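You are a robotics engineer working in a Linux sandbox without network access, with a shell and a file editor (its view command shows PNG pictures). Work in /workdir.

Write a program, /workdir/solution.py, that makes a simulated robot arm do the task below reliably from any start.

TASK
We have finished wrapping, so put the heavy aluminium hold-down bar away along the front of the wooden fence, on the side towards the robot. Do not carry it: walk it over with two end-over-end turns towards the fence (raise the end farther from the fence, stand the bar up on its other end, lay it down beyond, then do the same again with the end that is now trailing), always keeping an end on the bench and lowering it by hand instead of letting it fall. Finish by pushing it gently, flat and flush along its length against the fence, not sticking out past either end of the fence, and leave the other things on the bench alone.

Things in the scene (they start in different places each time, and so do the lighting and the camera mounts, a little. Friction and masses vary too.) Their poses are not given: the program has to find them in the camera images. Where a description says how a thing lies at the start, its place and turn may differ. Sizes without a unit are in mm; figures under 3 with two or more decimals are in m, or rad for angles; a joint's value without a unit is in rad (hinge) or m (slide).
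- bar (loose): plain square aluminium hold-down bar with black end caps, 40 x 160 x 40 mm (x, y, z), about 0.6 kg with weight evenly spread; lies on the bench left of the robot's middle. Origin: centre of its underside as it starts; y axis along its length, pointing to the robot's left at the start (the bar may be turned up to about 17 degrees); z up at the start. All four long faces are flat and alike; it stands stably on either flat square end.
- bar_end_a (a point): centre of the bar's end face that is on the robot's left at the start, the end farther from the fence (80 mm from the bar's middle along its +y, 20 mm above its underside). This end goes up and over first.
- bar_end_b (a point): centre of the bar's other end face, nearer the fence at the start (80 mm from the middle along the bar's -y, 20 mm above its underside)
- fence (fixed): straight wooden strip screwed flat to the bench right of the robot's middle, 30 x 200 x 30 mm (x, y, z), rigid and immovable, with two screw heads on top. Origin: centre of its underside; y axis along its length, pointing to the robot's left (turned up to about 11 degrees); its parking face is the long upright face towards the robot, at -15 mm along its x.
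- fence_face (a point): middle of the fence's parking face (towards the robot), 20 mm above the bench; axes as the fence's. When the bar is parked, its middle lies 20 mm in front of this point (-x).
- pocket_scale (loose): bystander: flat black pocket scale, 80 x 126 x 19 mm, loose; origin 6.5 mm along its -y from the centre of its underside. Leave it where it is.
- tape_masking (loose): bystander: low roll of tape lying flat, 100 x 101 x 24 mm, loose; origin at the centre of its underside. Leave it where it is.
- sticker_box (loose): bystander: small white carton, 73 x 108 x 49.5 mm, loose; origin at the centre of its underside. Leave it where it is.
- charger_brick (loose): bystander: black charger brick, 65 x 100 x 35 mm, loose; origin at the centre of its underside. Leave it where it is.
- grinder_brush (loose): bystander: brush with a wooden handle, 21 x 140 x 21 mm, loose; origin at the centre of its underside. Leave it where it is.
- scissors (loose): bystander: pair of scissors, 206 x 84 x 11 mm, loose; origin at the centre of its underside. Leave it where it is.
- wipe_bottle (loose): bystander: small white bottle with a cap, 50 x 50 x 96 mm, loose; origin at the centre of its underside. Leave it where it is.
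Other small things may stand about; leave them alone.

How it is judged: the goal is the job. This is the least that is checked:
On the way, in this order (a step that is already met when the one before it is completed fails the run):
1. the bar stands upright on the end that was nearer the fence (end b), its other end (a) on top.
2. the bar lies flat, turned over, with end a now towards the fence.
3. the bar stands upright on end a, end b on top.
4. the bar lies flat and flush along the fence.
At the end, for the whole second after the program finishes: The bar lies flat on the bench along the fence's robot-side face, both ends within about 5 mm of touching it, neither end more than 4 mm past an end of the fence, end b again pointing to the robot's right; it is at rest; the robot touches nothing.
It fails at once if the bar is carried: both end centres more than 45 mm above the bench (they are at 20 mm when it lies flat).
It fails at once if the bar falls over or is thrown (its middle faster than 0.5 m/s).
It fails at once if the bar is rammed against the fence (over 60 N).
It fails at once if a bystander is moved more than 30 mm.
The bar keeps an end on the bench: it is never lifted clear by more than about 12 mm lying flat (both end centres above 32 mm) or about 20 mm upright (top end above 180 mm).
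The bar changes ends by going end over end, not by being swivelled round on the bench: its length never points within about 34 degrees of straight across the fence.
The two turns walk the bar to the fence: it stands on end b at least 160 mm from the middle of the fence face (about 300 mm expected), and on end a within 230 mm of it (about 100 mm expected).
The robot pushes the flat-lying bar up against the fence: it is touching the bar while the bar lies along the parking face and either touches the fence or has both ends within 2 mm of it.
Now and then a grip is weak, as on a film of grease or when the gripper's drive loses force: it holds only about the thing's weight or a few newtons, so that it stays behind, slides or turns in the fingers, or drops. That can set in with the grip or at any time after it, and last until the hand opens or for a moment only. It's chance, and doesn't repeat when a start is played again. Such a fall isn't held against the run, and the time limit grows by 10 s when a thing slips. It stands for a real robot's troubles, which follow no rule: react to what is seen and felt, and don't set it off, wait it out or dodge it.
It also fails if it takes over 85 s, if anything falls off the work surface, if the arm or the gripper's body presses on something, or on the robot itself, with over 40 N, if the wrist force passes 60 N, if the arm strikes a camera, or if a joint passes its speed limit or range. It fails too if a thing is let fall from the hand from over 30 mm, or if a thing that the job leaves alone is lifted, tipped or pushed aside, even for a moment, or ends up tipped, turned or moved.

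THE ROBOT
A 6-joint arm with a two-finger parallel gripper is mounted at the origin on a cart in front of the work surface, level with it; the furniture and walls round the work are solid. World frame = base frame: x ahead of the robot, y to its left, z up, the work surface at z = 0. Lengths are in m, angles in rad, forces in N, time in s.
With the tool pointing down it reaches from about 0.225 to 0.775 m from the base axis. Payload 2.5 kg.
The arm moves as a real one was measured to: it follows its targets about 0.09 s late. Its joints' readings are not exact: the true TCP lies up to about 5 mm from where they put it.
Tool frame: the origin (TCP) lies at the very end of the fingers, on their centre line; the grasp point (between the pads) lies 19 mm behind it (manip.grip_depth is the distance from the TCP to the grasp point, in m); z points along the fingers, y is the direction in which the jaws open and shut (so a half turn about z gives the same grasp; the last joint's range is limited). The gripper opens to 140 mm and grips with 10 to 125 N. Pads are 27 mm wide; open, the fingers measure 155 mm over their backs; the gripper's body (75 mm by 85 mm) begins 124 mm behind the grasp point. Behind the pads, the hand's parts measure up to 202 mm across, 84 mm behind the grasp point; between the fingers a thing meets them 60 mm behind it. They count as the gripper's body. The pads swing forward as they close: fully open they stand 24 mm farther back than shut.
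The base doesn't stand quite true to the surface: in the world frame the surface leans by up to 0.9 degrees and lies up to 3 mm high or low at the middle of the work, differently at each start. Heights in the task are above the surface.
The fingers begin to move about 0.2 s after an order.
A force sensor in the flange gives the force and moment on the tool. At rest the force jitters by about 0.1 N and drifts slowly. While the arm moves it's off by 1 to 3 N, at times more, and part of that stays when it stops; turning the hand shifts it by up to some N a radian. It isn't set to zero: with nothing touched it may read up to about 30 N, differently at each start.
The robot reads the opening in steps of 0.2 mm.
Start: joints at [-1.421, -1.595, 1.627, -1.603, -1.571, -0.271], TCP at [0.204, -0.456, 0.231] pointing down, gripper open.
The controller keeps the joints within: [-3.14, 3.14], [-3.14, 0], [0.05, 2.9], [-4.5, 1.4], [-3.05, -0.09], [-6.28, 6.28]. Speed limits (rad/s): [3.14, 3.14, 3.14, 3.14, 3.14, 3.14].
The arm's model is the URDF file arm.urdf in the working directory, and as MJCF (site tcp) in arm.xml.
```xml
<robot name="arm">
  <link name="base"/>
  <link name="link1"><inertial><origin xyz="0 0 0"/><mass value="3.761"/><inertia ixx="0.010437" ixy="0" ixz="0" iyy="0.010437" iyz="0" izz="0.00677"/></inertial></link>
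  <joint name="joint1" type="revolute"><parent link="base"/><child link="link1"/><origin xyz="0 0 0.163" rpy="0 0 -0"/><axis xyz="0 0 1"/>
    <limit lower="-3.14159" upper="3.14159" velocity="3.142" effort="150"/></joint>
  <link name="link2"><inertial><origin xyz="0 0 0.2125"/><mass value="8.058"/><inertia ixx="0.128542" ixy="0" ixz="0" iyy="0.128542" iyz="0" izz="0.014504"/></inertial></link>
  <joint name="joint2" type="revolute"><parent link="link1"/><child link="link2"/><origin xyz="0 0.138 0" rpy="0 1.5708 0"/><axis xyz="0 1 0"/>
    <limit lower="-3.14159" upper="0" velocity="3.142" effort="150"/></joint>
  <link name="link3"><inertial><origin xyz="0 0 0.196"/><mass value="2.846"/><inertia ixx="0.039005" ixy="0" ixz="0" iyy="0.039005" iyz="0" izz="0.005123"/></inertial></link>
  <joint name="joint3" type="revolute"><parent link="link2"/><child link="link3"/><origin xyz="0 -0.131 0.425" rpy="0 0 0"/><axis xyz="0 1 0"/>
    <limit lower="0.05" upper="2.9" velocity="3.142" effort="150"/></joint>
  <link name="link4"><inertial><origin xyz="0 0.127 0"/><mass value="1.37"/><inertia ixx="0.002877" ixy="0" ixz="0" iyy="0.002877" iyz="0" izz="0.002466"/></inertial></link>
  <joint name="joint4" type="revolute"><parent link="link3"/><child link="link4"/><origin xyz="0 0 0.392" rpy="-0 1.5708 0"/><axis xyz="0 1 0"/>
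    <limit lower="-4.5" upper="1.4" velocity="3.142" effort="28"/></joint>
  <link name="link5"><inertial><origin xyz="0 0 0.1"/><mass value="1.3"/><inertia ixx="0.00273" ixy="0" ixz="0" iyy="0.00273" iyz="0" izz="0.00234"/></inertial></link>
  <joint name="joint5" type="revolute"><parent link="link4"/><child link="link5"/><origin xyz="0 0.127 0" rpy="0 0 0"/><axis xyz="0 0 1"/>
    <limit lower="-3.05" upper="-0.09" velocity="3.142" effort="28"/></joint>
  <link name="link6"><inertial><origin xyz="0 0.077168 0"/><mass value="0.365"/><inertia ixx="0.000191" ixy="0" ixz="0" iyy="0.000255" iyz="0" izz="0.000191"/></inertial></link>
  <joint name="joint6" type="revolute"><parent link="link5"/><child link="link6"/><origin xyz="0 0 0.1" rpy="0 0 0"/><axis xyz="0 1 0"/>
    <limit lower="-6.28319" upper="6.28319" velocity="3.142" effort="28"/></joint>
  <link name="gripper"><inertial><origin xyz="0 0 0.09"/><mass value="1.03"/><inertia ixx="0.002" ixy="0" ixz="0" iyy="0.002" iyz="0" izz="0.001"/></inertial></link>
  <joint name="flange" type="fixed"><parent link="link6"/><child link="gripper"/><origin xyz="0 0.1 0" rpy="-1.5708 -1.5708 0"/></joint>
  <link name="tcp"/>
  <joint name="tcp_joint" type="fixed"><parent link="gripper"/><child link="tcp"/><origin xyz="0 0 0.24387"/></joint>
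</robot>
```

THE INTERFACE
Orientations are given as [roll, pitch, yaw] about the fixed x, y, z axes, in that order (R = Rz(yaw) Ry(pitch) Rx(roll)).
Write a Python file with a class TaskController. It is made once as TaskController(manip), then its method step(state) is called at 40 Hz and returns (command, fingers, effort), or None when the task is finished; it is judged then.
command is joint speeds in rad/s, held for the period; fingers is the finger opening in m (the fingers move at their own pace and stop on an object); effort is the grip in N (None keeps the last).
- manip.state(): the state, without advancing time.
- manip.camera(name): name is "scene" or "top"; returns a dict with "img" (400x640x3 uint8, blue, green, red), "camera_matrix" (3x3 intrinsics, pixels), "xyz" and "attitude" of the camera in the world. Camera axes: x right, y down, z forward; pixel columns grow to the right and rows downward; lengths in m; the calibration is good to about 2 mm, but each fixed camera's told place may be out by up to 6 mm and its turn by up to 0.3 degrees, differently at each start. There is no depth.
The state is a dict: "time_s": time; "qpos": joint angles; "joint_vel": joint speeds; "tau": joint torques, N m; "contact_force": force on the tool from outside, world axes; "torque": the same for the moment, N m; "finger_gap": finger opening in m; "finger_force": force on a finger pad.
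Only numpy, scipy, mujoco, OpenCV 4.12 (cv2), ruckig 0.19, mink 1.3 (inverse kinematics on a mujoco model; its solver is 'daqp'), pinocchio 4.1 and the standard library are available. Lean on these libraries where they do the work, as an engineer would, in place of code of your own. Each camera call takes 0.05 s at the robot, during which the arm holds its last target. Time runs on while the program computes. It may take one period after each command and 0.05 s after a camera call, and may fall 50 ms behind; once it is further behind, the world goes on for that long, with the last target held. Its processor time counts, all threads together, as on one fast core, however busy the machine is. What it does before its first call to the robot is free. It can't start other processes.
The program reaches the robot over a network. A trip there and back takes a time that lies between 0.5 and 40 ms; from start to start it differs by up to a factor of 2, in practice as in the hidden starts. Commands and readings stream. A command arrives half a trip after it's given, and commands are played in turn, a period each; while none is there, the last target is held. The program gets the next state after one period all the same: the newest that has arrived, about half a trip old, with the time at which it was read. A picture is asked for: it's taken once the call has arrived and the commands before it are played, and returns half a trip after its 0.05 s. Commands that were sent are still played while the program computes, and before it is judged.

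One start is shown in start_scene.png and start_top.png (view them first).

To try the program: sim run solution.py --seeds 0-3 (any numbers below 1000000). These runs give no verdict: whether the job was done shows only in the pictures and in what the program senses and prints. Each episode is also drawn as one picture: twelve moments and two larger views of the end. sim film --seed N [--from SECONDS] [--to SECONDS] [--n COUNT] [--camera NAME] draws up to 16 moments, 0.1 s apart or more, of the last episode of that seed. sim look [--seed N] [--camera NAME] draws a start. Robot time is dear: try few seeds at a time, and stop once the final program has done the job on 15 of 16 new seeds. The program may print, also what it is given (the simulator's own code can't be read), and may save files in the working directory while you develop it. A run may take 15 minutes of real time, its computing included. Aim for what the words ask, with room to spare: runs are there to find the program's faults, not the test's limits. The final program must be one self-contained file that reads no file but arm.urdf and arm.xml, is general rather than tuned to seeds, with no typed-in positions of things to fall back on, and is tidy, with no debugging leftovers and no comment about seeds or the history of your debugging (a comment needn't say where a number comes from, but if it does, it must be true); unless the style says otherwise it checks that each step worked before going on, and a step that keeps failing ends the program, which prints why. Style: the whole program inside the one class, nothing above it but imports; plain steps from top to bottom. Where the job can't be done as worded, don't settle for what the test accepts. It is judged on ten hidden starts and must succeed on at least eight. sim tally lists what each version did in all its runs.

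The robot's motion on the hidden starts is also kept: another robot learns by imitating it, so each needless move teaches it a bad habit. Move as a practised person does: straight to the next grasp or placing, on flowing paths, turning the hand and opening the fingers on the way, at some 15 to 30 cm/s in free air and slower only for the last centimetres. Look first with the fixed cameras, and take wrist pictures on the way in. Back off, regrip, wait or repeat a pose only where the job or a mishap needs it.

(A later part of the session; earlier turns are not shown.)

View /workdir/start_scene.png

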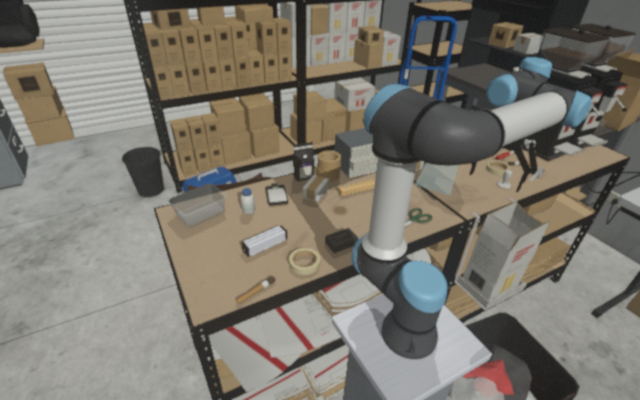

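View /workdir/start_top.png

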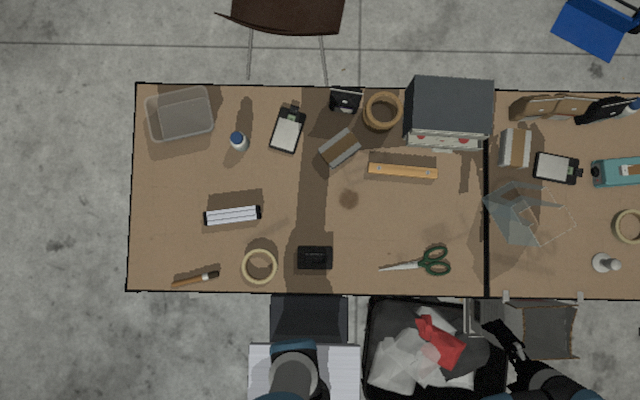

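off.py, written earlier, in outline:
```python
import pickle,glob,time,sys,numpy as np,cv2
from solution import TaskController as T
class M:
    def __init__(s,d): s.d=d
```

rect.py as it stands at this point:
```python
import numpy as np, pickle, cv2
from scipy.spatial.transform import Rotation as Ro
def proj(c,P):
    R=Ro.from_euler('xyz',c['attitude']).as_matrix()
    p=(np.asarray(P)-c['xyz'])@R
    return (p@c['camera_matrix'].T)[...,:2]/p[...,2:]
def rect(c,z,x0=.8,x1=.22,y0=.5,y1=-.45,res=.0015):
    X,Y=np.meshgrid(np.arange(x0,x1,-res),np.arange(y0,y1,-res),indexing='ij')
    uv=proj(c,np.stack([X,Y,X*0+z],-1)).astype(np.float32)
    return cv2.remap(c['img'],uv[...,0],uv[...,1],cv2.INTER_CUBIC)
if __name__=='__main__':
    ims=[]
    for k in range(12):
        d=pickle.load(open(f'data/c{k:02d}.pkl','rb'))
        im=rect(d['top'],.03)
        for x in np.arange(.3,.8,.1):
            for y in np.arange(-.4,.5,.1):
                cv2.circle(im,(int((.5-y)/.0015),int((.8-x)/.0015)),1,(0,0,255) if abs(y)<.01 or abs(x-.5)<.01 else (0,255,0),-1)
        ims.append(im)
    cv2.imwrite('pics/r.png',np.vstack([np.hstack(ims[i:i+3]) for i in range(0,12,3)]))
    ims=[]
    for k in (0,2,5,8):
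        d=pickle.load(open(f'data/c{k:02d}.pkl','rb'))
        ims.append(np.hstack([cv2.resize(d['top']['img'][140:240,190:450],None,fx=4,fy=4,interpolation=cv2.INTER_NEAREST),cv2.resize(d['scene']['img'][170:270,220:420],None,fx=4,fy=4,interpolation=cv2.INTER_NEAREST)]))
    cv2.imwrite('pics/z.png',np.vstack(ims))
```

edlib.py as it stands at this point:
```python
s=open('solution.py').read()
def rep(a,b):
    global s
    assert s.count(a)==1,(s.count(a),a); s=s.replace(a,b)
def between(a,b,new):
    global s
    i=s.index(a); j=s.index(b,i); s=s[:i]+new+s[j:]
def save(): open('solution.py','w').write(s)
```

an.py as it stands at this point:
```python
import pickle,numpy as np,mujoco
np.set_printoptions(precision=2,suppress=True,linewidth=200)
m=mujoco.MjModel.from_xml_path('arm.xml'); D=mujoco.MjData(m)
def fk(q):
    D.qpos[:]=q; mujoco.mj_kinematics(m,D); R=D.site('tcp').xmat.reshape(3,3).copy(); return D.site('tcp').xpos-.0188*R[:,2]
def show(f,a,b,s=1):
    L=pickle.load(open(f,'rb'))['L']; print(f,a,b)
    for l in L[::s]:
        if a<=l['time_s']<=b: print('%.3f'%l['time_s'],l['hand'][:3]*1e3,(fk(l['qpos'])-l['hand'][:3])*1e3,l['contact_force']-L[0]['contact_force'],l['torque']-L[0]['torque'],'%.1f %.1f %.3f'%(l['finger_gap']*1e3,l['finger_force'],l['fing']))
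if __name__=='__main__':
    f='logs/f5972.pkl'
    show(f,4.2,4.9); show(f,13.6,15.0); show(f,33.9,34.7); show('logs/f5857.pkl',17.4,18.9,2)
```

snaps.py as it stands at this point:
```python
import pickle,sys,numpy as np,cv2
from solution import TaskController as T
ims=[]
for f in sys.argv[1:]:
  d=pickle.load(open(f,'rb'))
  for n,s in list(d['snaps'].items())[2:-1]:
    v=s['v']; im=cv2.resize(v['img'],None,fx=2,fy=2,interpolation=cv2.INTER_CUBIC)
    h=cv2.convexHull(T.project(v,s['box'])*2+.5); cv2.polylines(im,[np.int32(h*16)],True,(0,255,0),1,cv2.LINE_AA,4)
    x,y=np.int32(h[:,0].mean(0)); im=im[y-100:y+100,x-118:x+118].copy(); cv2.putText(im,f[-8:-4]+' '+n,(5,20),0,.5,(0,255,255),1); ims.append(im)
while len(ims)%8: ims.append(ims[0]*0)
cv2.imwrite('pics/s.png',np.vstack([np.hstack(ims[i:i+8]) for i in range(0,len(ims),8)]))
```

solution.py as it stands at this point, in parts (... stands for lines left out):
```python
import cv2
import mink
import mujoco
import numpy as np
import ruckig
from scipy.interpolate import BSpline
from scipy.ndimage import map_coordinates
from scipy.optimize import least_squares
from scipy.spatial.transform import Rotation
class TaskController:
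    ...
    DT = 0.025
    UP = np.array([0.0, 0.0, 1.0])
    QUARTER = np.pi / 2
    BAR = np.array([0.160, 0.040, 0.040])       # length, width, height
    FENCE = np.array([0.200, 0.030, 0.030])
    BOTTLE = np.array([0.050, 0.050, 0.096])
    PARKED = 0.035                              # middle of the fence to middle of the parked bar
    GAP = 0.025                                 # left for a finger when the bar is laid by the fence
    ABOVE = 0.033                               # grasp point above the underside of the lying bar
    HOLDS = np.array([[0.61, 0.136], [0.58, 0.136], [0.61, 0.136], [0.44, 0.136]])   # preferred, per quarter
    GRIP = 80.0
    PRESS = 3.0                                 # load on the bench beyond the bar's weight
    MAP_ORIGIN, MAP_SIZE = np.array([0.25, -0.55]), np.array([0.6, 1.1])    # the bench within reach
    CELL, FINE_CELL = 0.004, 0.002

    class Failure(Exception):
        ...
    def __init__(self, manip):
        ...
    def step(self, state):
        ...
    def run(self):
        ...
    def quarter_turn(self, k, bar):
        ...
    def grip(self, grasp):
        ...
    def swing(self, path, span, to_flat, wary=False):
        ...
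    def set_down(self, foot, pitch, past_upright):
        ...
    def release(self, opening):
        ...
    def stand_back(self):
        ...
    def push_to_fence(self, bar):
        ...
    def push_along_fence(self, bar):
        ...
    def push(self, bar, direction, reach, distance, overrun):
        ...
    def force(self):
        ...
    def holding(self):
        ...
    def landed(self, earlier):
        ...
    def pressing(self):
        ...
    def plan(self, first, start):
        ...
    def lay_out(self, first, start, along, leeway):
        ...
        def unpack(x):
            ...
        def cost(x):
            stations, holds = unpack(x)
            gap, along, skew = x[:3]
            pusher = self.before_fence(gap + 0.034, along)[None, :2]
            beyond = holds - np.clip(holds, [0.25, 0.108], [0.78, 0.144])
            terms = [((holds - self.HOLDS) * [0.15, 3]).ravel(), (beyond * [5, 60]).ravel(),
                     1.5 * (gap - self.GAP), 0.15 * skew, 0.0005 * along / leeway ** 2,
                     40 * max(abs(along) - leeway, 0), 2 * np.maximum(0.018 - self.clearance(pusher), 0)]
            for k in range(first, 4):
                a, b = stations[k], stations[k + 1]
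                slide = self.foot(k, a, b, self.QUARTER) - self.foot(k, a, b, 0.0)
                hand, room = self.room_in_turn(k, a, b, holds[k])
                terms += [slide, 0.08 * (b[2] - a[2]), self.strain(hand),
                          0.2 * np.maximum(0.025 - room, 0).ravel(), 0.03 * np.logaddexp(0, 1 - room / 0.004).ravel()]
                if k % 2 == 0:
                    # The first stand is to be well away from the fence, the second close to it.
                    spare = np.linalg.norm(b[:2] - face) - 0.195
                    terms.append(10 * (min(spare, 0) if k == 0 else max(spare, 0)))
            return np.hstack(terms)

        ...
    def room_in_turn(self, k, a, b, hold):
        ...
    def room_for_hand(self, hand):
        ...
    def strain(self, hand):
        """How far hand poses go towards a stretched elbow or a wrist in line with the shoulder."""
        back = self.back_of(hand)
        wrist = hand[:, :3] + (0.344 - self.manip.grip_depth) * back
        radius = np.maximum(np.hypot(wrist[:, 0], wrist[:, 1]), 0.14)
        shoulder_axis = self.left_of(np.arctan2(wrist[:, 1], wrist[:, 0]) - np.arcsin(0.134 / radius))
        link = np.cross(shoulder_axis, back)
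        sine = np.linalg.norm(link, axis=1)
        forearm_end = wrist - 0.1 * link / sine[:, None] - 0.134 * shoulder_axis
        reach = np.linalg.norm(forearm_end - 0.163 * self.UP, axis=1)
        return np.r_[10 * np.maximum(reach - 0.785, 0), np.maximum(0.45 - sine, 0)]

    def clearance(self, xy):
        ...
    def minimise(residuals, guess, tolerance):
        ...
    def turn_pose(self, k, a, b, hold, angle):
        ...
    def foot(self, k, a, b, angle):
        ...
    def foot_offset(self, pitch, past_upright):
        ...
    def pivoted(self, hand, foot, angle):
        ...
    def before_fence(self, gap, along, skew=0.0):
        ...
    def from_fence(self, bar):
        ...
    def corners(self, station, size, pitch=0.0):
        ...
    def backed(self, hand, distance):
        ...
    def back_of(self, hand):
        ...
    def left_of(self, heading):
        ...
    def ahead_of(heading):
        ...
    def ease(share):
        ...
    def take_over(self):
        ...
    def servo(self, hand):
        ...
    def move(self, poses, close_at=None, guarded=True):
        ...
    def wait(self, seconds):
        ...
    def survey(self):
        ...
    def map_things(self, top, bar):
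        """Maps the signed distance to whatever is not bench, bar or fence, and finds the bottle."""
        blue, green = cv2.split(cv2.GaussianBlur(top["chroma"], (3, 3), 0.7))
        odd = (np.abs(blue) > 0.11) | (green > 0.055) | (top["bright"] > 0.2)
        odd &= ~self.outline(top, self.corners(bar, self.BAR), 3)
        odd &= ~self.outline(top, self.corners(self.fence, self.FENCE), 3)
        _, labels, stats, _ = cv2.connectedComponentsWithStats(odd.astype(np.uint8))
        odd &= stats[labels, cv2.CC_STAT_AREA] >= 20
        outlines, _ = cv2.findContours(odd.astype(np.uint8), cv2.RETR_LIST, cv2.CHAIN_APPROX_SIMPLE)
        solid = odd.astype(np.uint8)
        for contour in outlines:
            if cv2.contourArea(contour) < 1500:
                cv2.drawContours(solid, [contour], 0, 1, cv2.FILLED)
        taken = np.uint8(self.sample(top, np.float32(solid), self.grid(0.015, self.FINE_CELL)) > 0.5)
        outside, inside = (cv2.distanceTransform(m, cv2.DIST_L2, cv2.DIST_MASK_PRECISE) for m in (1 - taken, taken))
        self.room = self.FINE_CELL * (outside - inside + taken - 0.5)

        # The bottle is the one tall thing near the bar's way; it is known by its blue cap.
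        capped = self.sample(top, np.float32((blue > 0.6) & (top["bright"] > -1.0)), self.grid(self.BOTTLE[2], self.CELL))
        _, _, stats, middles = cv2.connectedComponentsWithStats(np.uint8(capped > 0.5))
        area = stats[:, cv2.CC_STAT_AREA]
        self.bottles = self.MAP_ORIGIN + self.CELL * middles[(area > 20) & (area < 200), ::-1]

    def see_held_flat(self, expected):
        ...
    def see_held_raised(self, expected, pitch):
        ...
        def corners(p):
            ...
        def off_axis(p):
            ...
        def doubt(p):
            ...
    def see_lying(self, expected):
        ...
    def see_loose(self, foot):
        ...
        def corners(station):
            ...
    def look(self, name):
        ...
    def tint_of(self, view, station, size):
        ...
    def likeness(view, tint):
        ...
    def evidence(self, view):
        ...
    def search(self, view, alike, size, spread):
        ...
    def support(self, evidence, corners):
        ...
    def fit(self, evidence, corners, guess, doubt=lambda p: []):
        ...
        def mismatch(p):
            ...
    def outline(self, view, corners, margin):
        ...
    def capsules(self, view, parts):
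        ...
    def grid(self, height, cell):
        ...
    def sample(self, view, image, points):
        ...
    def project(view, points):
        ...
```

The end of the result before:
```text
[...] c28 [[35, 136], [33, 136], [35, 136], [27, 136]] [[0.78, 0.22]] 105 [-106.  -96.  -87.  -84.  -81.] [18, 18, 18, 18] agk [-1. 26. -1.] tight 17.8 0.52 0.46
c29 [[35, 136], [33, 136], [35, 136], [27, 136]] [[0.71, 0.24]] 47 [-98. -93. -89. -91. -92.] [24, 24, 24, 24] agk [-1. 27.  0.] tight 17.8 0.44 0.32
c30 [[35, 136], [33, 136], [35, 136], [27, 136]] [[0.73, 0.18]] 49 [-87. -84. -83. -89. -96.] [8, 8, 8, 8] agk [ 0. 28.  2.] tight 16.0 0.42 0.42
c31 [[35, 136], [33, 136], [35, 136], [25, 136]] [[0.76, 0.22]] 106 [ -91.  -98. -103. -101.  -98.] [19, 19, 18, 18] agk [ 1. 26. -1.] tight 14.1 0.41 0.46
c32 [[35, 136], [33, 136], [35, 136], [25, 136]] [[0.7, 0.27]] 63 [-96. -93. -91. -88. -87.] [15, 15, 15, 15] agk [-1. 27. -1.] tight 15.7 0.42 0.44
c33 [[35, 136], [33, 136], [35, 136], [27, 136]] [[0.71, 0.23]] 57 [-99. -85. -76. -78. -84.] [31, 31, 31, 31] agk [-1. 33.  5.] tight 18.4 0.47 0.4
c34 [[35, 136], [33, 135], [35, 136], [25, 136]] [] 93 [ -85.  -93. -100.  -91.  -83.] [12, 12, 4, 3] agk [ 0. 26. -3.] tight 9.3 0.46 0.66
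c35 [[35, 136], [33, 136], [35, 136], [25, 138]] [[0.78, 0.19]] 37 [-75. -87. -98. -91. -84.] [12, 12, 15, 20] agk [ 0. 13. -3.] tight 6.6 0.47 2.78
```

```bash
cd /workdir; cat > hold.py <<'E'
from off import *
import rect
rows=[]
for k in range(36):
    d=pickle.load(open(f'data/c{k:02d}.pkl','rb')); c=T(M(d)); c.state=d['st']; c.take_over(); c.survey(); v=c.look('top')
    p=c.project(v,np.array([.48,-.56,0])).astype(int); 
    g=c.project(v,np.array([*(c.bottles[0] if len(c.bottles) else [.74,.2]),.096])).astype(int); w=np.s_[g[1]-25:g[1]+25,g[0]-25:g[0]+25]; b=v['chroma'][w][...,0]
    rows.append((c.fence[1].round(3),c.fence[0].round(2),k,float(v['chroma'][p[1]-3:p[1]+3,p[0]-3:p[0]+3,0].mean().round(2)),np.sort(b.ravel())[-40].round(2),np.median(v['bright'][w][b>=np.sort(b.ravel())[-40]]).round(2),c.clearance(np.array([[.53,-.45]])).round(3)))
for r in sorted(rows): print(*r)
d=pickle.load(open('data/c04.pkl','rb')); ims=[]
for z in (0,.15,.2):
    im=rect.rect(d['top'],z,x0=.7,x1=.35,y0=-.4,y1=-.8,res=.0007)
    for x in np.arange(.4,.7,.05):
        for y in np.arange(-.75,-.4,.05): cv2.circle(im,(int((-.4-y)/.0007),int((.7-x)/.0007)),2,(0,0,255) if abs(y+.5)<.01 or abs(x-.5)<.01 else (0,255,0),-1)
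    ims.append(im)
cv2.imwrite('pics/z.png',np.hstack(ims))
E
python hold.py
```

View /workdir/pics/z.png

```text
-0.339 0.6 8 0.0 0.77 -0.5 [0.05]
-0.302 0.57 25 0.0 0.64 -0.36 [0.062]
-0.296 0.55 27 0.009999999776482582 0.78 -0.51 [0.057]
-0.293 0.64 29 0.05000000074505806 0.77 -0.51 [0.057]
-0.285 0.66 21 0.0 0.61 -0.38 [0.053]
-0.281 0.58 5 0.009999999776482582 0.78 -0.55 [0.051]
-0.278 0.56 31 0.03999999910593033 0.76 -0.49 [0.052]
-0.278 0.66 6 0.07999999821186066 0.79 -0.51 [0.055]
-0.277 0.48 16 0.14000000059604645 0.65 -0.4 [0.056]
-0.267 0.63 10 0.009999999776482582 0.63 -0.39 [0.051]
-0.265 0.57 17 0.009999999776482582 0.77 -0.49 [0.047]
-0.264 0.58 30 0.03999999910593033 0.67 -0.42 [0.057]
-0.263 0.66 23 0.05000000074505806 0.77 -0.5 [0.057]
-0.26 0.68 9 0.029999999329447746 0.77 -0.5 [0.053]
-0.259 0.61 11 0.07999999821186066 0.77 -0.48 [0.055]
-0.25 0.61 2 0.03999999910593033 0.75 -0.47 [0.055]
-0.248 0.64 26 0.11999999731779099 0.73 -0.47 [0.053]
-0.236 0.66 3 0.009999999776482582 0.75 -0.5 [0.059]
-0.222 0.49 20 0.019999999552965164 0.74 -0.48 [0.072]
-0.218 0.49 35 0.03999999910593033 0.61 -0.37 [0.061]
-0.206 0.57 22 0.029999999329447746 0.77 -0.51 [0.059]
-0.206 0.6 0 0.18000000715255737 0.76 -0.5 [0.047]
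-0.196 0.66 28 0.10000000149011612 0.77 -0.5 [0.051]
-0.188 0.67 15 0.05999999865889549 0.64 -0.39 [0.056]
-0.18 0.65 33 0.029999999329447746 0.78 -0.5 [0.057]
-0.169 0.5 14 0.09000000357627869 0.64 -0.39 [0.059]
-0.163 0.57 12 0.07000000029802322 0.77 -0.56 [0.051]
-0.158 0.66 32 0.14000000059604645 0.79 -0.55 [0.047]
-0.156 0.52 7 0.009999999776482582 0.67 -0.41 [0.079]
-0.156 0.59 1 0.05000000074505806 0.76 -0.5 [0.053]
-0.141 0.65 18 0.009999999776482582 0.77 -0.52 [0.063]
-0.139 0.6 24 0.18000000715255737 0.79 -0.53 [0.045]
-0.13 0.62 13 0.09000000357627869 0.77 -0.5 [0.051]
-0.121 0.5 34 0.019999999552965164 0.61 -0.36 [0.068]
-0.106 0.54 4 0.10999999940395355 0.77 -0.51 [0.053]
-0.106 0.54 19 0.009999999776482582 0.64 -0.4 [0.047]
```

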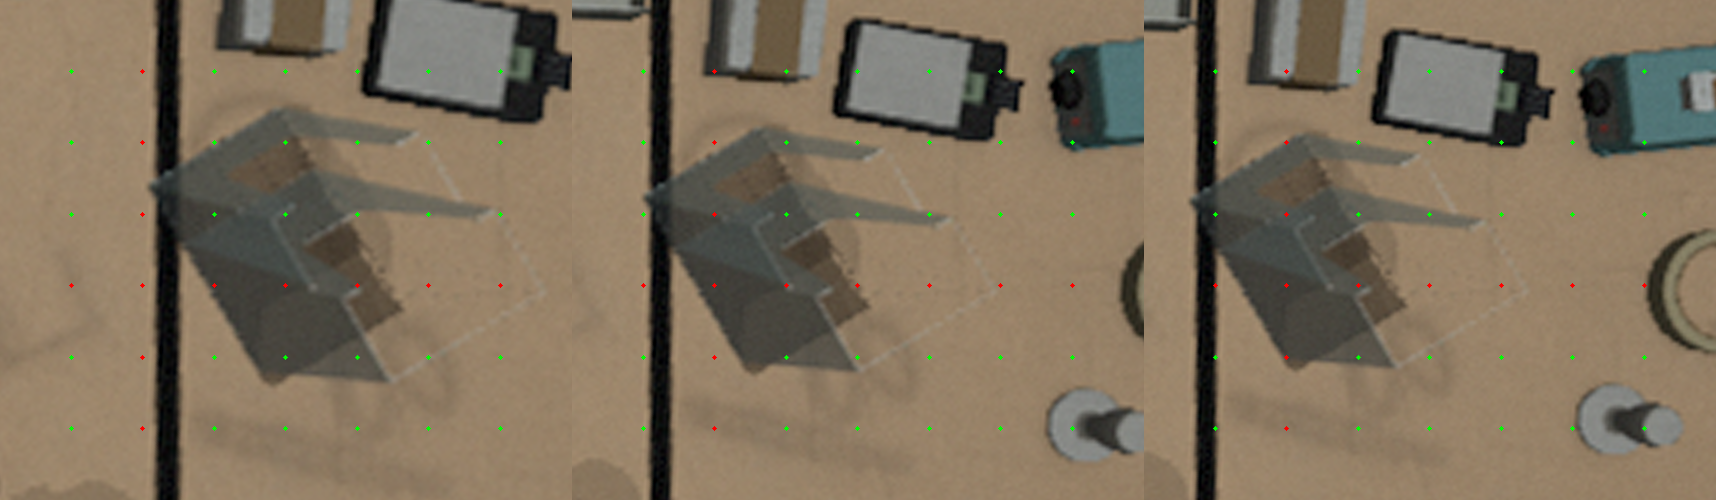

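```bash
cd /workdir; python - <<'E'
import pickle,cv2,numpy as np
ims=[cv2.resize(pickle.load(open(f'data/c{k:02d}.pkl','rb'))['top']['img'][100:290,360:600],None,fx=1.9,fy=1.9) for k in (8,25,27,29,21,5,31,16)]
cv2.imwrite('pics/z.png',np.vstack([np.hstack(ims[:4]),np.hstack(ims[4:])]))
E
```

View /workdir/pics/z.png

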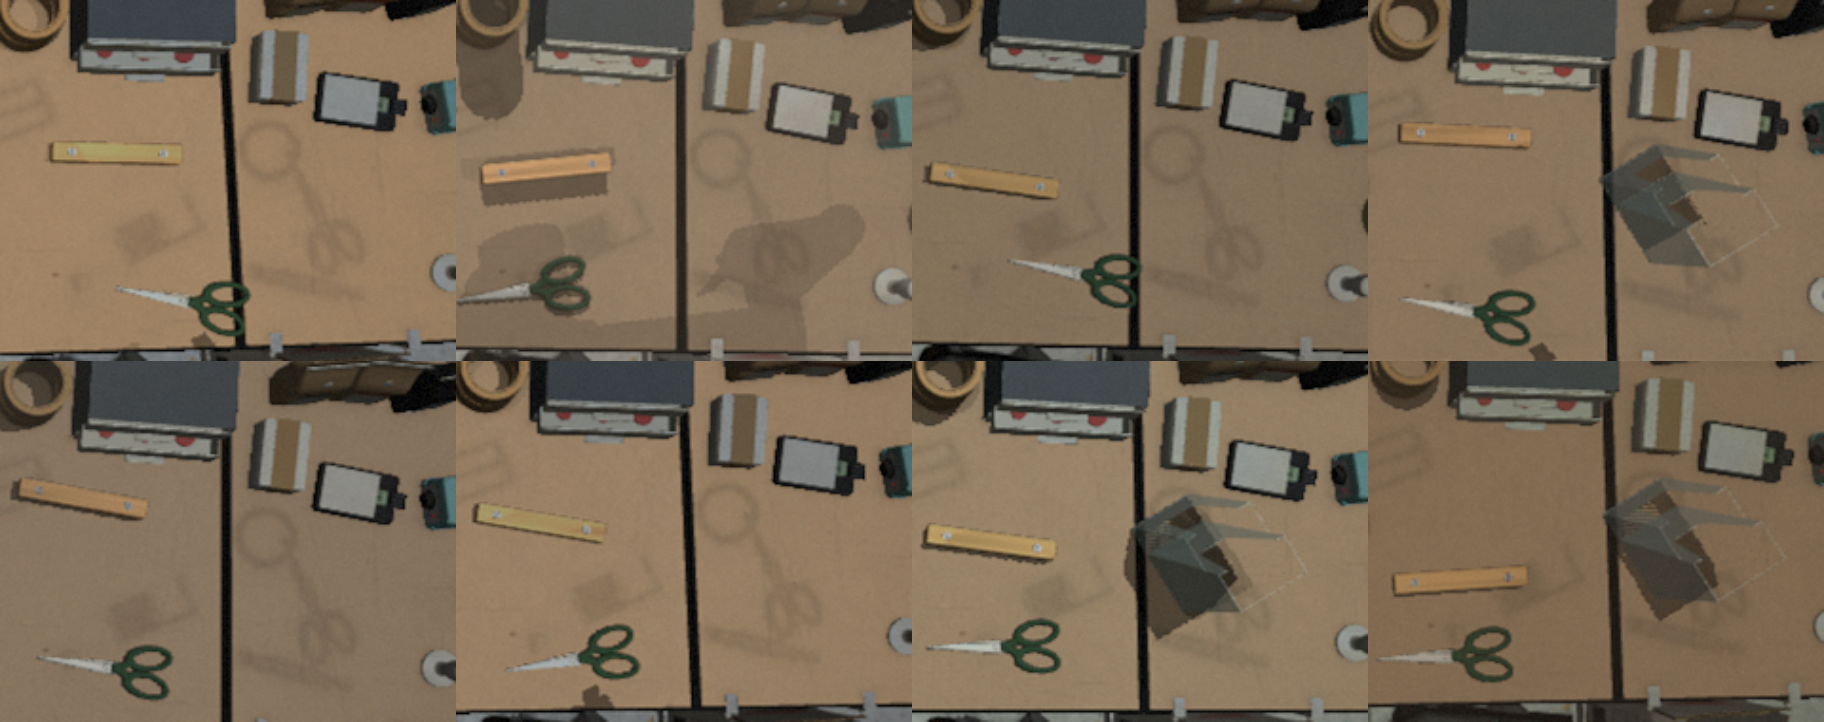

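```bash
cd /workdir; cat > ed.py <<'E'
from edlib import *
rep("[0.44, 0.136]","[0.39, 0.136]")
rep("np.maximum(0.45 - sine, 0)","np.maximum(0.38 - sine, 0)")
rep("(blue > 0.6)",'(blue > self.tint["top"][0] + 0.22)')
rep('''                if k % 2 == 0:
                    # The first''','''                if k == 0:
                    # The camera's error is not known yet, so the fingers come in wide.
                    terms.append(2 * np.maximum(0.028 - self.room_for_hand(hand[:1]), 0).ravel())
                if k % 2 == 0:
                    # The first''')
save()
E
python ed.py; OMP_NUM_THREADS=1 python off.py 'data/c*.pkl' | grep -E "c(08|09|14|16|23|34|35)|\[\] |\], \[0"
cat > mk.sh <<'E'
(cat solution.py dbg_tail.py; python -c "import sys;print(open('inj_tail.py').read()%sys.argv[1])" "$2") > $1
E
sh mk.sh injA.py "[(0,.07,'felt'),(1,.0,'felt'),(2,.02,'felt'),(3,.0,'drop'),(5,.06,'drop')]"
sh mk.sh injB.py "[(1,.065,'drop'),(2,.102,'drop'),(3,.0,'drop')]"
rm logs/*; sim run injA.py --seeds 6 & sim run injB.py --seeds 9; wait
```

```text
c08 [[35, 136], [33, 136], [35, 136], [22, 136]] [[0.74, 0.21]] 67 [-80. -82. -84. -87. -91.] [45, 45, 45, 45] agk [-2. 30.  2.] tight 18.2 0.32 0.29
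c09 [[35, 136], [33, 136], [35, 136], [22, 136]] [[0.77, 0.17]] 59 [-81. -93. -99. -90. -82.] [25, 16, 9, 9] agk [ 0. 27. -2.] tight 11.0 0.34 0.64
c14 [[35, 136], [33, 136], [35, 136], [22, 136]] [[0.74, 0.18]] 70 [-105.  -92.  -87.  -97. -100.] [24, 16, 6, 36] agk [-1. 15. -7.] tight 4.7 0.36 2.51
c16 [[35, 136], [33, 134], [35, 136], [22, 142]] [[0.72, 0.23]] 53 [ -95. -101. -101.  -86.  -87.] [19, 19, 32, 30] agk [75.  8.  0.] tight 6.1 0.27 1.2
c23 [[40, 143], [33, 136], [35, 136], [22, 136]] [[0.7, 0.27]] 15 [-85. -91. -95. -91. -85.] [20, 21, 21, 20] agk [-1. 25. -2.] tight 6.4 0.7 0.42
c34 [[35, 136], [33, 135], [35, 136], [22, 136]] [[0.73, 0.19]] 93 [ -85.  -93. -100.  -91.  -83.] [12, 12, 4, 3] agk [ 0. 26. -3.] tight 9.3 0.43 0.43
c35 [[35, 136], [33, 136], [35, 136], [22, 138]] [[0.78, 0.19]] 37 [-75. -87. -98. -91. -84.] [12, 12, 15, 20] agk [ 0. 13. -3.] tight 6.6 0.38 1.94
seed 6: stopped at 25.29 s: the force at the wrist passed 60 N (25.29 s, 0.46 s of it while the program computed)
  peaks (forces smoothed over 0.04 s; joint_speed as a share of its limit): {'wrist_N': 63.26, 'joint_speed': 0.54}
  printed:
    4.7 flat [-0.2  1.2] shift [-0.2 -1.2] z 33.0
    5.5 INJECT felt
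    The grip slips or the bar jams 46 degrees into a swing
    6.0 raised [0. 0.] pitch 52.4 exp 50.0 z 123.2
    The bar is 38 degrees from resting; setting it down
    7.4 raised [0. 0.] pitch 88.3 exp 90.0 z 135.9
    9.7 INJECT felt
    The grip slips or the bar jams 4 degrees into a swing
    10.2 raised [0. 0.] pitch 94.3 exp 94.3 z 137.9
    12.2 INJECT felt
    The grip slips or the bar jams 59 degrees into a swing
    12.8 raised [ -0.3 -12.6] pitch 154.3 exp 152.9 z 90.0
    The bar is 26 degrees from resting; setting it down
    14.1 flat [-1.6  2.9] shift [ 1.7 -4.1] z 41.0
    16.1 flat [0.9 2.1] shift [ 0.2 -6.2] z 33.0
    16.1 INJECT drop
    The grip slips or the bar jams 4 degrees into a swing
    16.6 raised [0. 0.] pitch 0.7 exp 4.3 z 42.2
    17.6 flat [-0.6  1.5] shift [ 0.  -7.6] z 33.0
    19.8 raised [ -0.7 -15.1] pitch 88.8 exp 90.0 z 127.8
    23.6 INJECT drop
    The grip slips or the bar jams 73 degrees into a swing
    24.1 raised [ -2.  -23.5] pitch 163.0 exp 163.3 z 61.2
    The bar is 17 degrees from resting; setting it down
    24.3 flat [ 0.1 11.8] shift [ -0.1 -19.4] z 61.6
    Stopped: something is in the way of the fingers beside the bar
seed 6 drawn, picture: /workdir/pics/film_49_6.png
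1 run
seed 9: ran (30.99 s, 0.8 s of it while the program computed)
  peaks (forces smoothed over 0.04 s; joint_speed as a share of its limit): {'wrist_N': 12.74, 'joint_speed': 0.55}
  printed:
    4.6 flat [ 4.1 -0.5] shift [-6.5  0.4] z 33.0
    6.8 raised [0. 0.] pitch 90.1 exp 90.0 z 134.5
    10.7 INJECT drop
    The grip slips or the bar jams 78 degrees into a swing
    11.1 raised [-0.2 -1. ] pitch 175.8 exp 168.6 z 56.8
    The bar is 4 degrees from resting; setting it down
    11.3 flat [-3.5  2.9] shift [-4.7 -2.2] z 57.0
    13.3 flat [0.7 1.3] shift [-6.2 -3.3] z 33.0
    14.7 INJECT drop
    The grip slips or the bar jams 76 degrees into a swing
    15.2 raised [ -0.3 -24.5] pitch 75.4 exp 79.8 z 137.2
    The bar is 15 degrees from resting; setting it down
    16.1 raised [0.  0.6] pitch 107.8 exp 90.0 z 139.7
    The bar is 18 degrees from resting; setting it down
    17.0 raised [0. 0.] pitch 88.6 exp 90.0 z 134.3
    19.3 INJECT drop
    The grip slips or the bar jams 4 degrees into a swing
    19.8 raised [0.1 7.3] pitch 89.1 exp 94.3 z 137.6
    24.6 flat [-2.4 -3.2] shift [-3.7 -0.1] z 28.3
    29.5 lying [ 1.6 -0.1  0.1]
    Parked: widest gap 0.0 mm, 1.6 mm off the fence's middle
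    /workdir/logs/f6754.pkl
seed 9 drawn, picture: /workdir/pics/film_50_9.png
1 run
```

```bash
cd /workdir; ls logs; sim film --seed 6 --from 23.6 --to 25.3 --n 12 --camera top; python - <<'E'
from an import *
import glob
for f in glob.glob('logs/*'):
    if '6754' not in f: show(f,23.7,25.4)
show('logs/f6754.pkl',10.8,11.8)
E
python snaps.py logs/*
```

View /workdir/pics/s.png

```text
f6754.pkl
picture: /workdir/pics/part_0_6.png
logs/f6754.pkl 10.8 11.8
10.817 [ 607.96 -137.89   60.21] [-5.62  2.71  5.89] [-0.01 -1.79 -1.67] [-0.55 -0.06 -0.26] 37.2 79.8 0.000
10.842 [ 607.79 -138.4    58.94] [-5.69  2.55  5.63] [ 0.01 -2.56 -0.74] [-0.57 -0.06 -0.27] 37.2 79.8 0.000
10.867 [ 607.63 -138.87   57.72] [-5.73  2.4   5.38] [ 0.56 -2.92 -0.25] [-0.58 -0.05 -0.27] 37.2 79.8 0.000
10.892 [ 607.54 -139.14   57.  ] [-5.86  2.1   4.67] [-0.06 -3.34 -2.24] [-1.07  0.23 -0.14] 41.2 3.0 0.000
10.917 [ 607.52 -139.2    56.81] [-6.08  1.63  3.48] [ 0.15 -1.81 -1.26] [-0.53  0.19 -0.13] 42.7 0.0 0.000
10.942 [ 607.52 -139.2    56.77] [-6.27  1.14  2.3 ] [-0.16 -2.29 -1.67] [-0.63  0.21 -0.14] 42.9 0.0 0.000
10.967 [ 607.52 -139.2    56.77] [-6.44  0.66  1.33] [-1.03 -2.43 -0.94] [-0.72  0.22 -0.15] 42.9 0.0 0.000
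10.992 [ 607.52 -139.2    56.77] [-6.61  0.34  0.56] [-1.55 -1.67 -2.05] [-0.72  0.44 -0.04] 42.9 0.2 0.000
11.017 [ 607.52 -139.2    56.77] [-6.68  0.16  0.09] [-1.36 -1.47 -1.85] [-0.57  0.34 -0.1 ] 42.9 0.2 0.000
11.042 [ 607.52 -139.2    56.77] [-6.7   0.11 -0.12] [-1.2  -1.55 -1.54] [-0.54  0.36 -0.1 ] 42.9 0.3 0.000
11.067 [ 607.52 -139.2    56.77] [-6.68  0.11 -0.19] [-1.6 -1.6 -1. ] [-0.54  0.44 -0.06] 42.9 0.4 0.000
11.092 [ 607.51 -139.28   56.57] [-6.64  0.21  0.01] [-1.69 -1.86 -0.29] [-0.59  0.51 -0.03] 42.9 0.5 0.000
11.225 [ 607.51 -139.28   56.72] [-6.51  0.35  0.04] [-3.1  -2.92 12.76] [0.82 0.82 0.22] 37.6 28.5 0.000
11.250 [ 607.51 -139.28   56.79] [-6.23  0.28  0.39] [-1.16 -0.06  7.08] [0.76 0.67 0.17] 33.7 80.1 0.000
11.275 [ 607.51 -139.28   56.86] [-6.13  0.26  0.45] [-1.91 -1.7   6.57] [0.28 0.48 0.  ] 33.7 78.7 0.000
11.300 [ 607.51 -139.28   56.92] [-6.15  0.25  0.38] [-1.68 -2.01  6.46] [ 0.21  0.43 -0.02] 33.7 78.7 0.000
11.325 [ 607.51 -139.28   56.98] [-6.17  0.26  0.34] [-1.23 -1.89  5.33] [ 0.12  0.35 -0.06] 33.7 78.6 0.000
11.350 [ 605.73 -136.72   56.98] [-4.39 -2.3   0.36] [-1.19 -1.78  4.32] [ 0.01  0.25 -0.09] 33.7 78.4 0.056
11.425 [ 605.73 -136.72   56.98] [-4.38 -2.31  0.39] [-0.2  -2.3   2.94] [-0.23  0.02 -0.18] 33.7 78.3 0.056
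11.450 [ 605.73 -136.72   56.98] [-4.39 -2.3   0.38] [-0.22 -1.97  2.96] [-0.26 -0.01 -0.2 ] 33.7 78.3 0.056
11.475 [ 605.73 -136.72   56.98] [-4.38 -2.31  0.38] [-0.61 -2.26  2.88] [-0.25 -0.01 -0.21] 33.7 78.3 0.056
11.500 [ 605.73 -136.72   56.98] [-4.38 -2.3   0.38] [-0.38 -2.16  3.2 ] [-0.26 -0.   -0.2 ] 33.7 78.3 0.056
11.525 [ 605.73 -136.72   56.98] [-4.39 -2.31  0.38] [-0.28 -2.34  3.33] [-0.25 -0.01 -0.21] 33.7 78.3 0.056
11.550 [ 605.73 -136.72   56.98] [-4.38 -2.31  0.39] [-0.12 -2.1   3.15] [-0.25 -0.   -0.2 ] 33.7 78.3 0.056
11.575 [ 605.73 -136.72   56.98] [-4.38 -2.31  0.38] [-0.04 -2.25  3.12] [-0.26 -0.01 -0.21] 33.7 78.3 0.056
11.600 [ 605.73 -136.72   56.98] [-4.38 -2.31  0.38] [-0.35 -2.14  2.98] [-0.26 -0.01 -0.21] 33.7 78.3 0.056
11.625 [ 605.73 -136.72   56.98] [-4.5  -2.26  0.26] [-0.51 -1.58 -3.7 ] [-0.77  0.05 -0.28] 38.0 23.5 0.056
11.650 [ 605.73 -136.72   56.98] [-4.66 -2.19  0.06] [-1.25 -1.97 -1.3 ] [-0.59  0.21 -0.15] 43.7 0.0 0.056
11.675 [ 605.73 -136.72   56.99] [-4.69 -2.17  0.01] [-1.03 -1.22 -1.01] [-0.54  0.19 -0.14] 50.0 0.0 0.056
11.700 [ 605.72 -136.74   57.04] [-4.68 -2.15 -0.06] [-0.86 -1.58 -0.97] [-0.53  0.18 -0.15] 54.7 0.0 0.056
11.725 [ 605.71 -136.8    57.2 ] [-4.66 -2.09 -0.21] [-1.   -1.49 -0.98] [-0.54  0.19 -0.16] 55.9 0.0 0.056
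11.750 [ 605.69 -136.92   57.51] [-4.63 -1.97 -0.51] [-0.9  -1.44 -1.04] [-0.54  0.19 -0.15] 56.1 0.0 0.056
11.775 [ 605.66 -137.11   58.01] [-4.62 -1.79 -0.99] [-1.14 -1.53 -1.05] [-0.53  0.18 -0.15] 56.1 0.0 0.056
11.800 [ 605.62 -137.39   58.77] [-4.62 -1.52 -1.65] [-1.02 -0.92 -1.23] [-0.53  0.19 -0.14] 56.1 0.0 0.056
```

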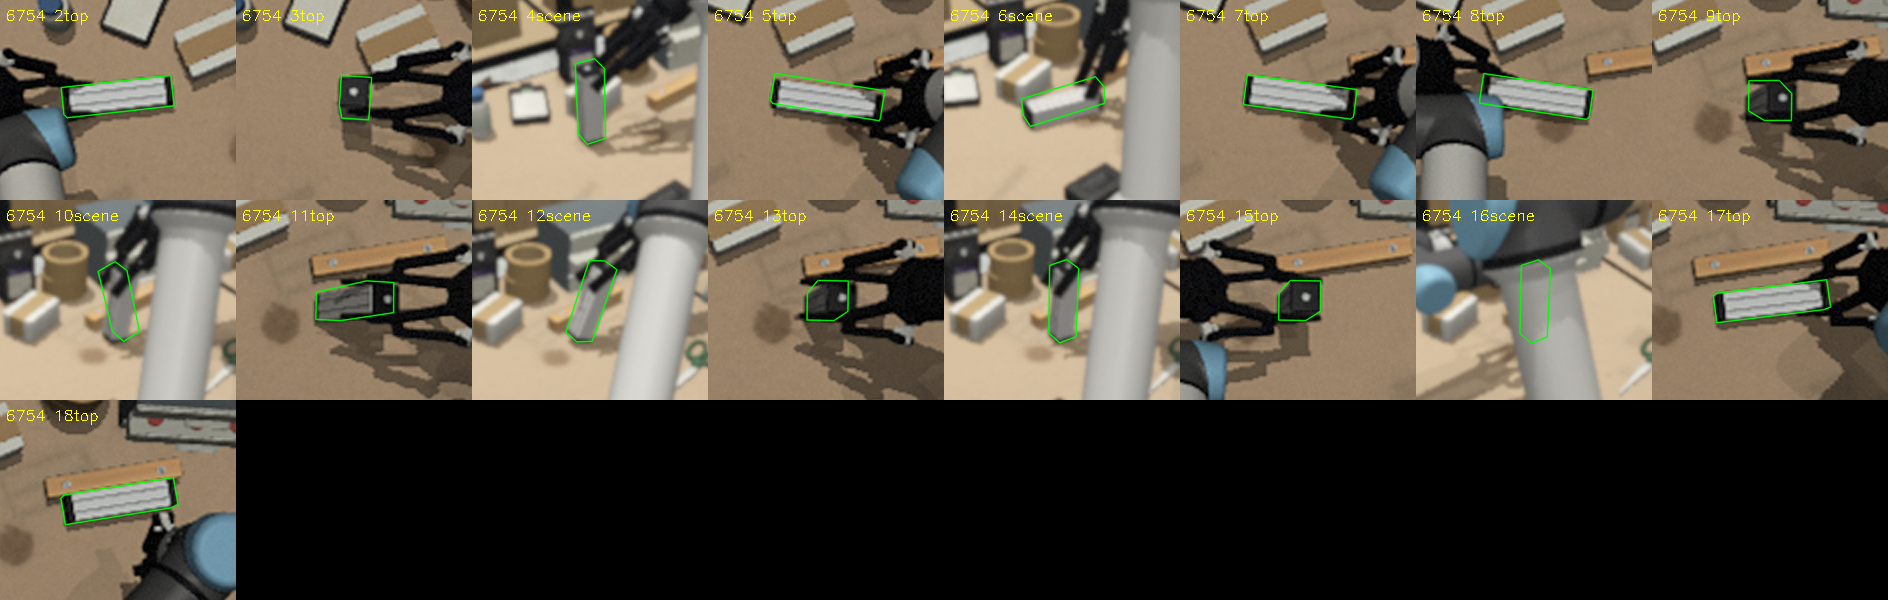

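View /workdir/pics/part_0_6.png

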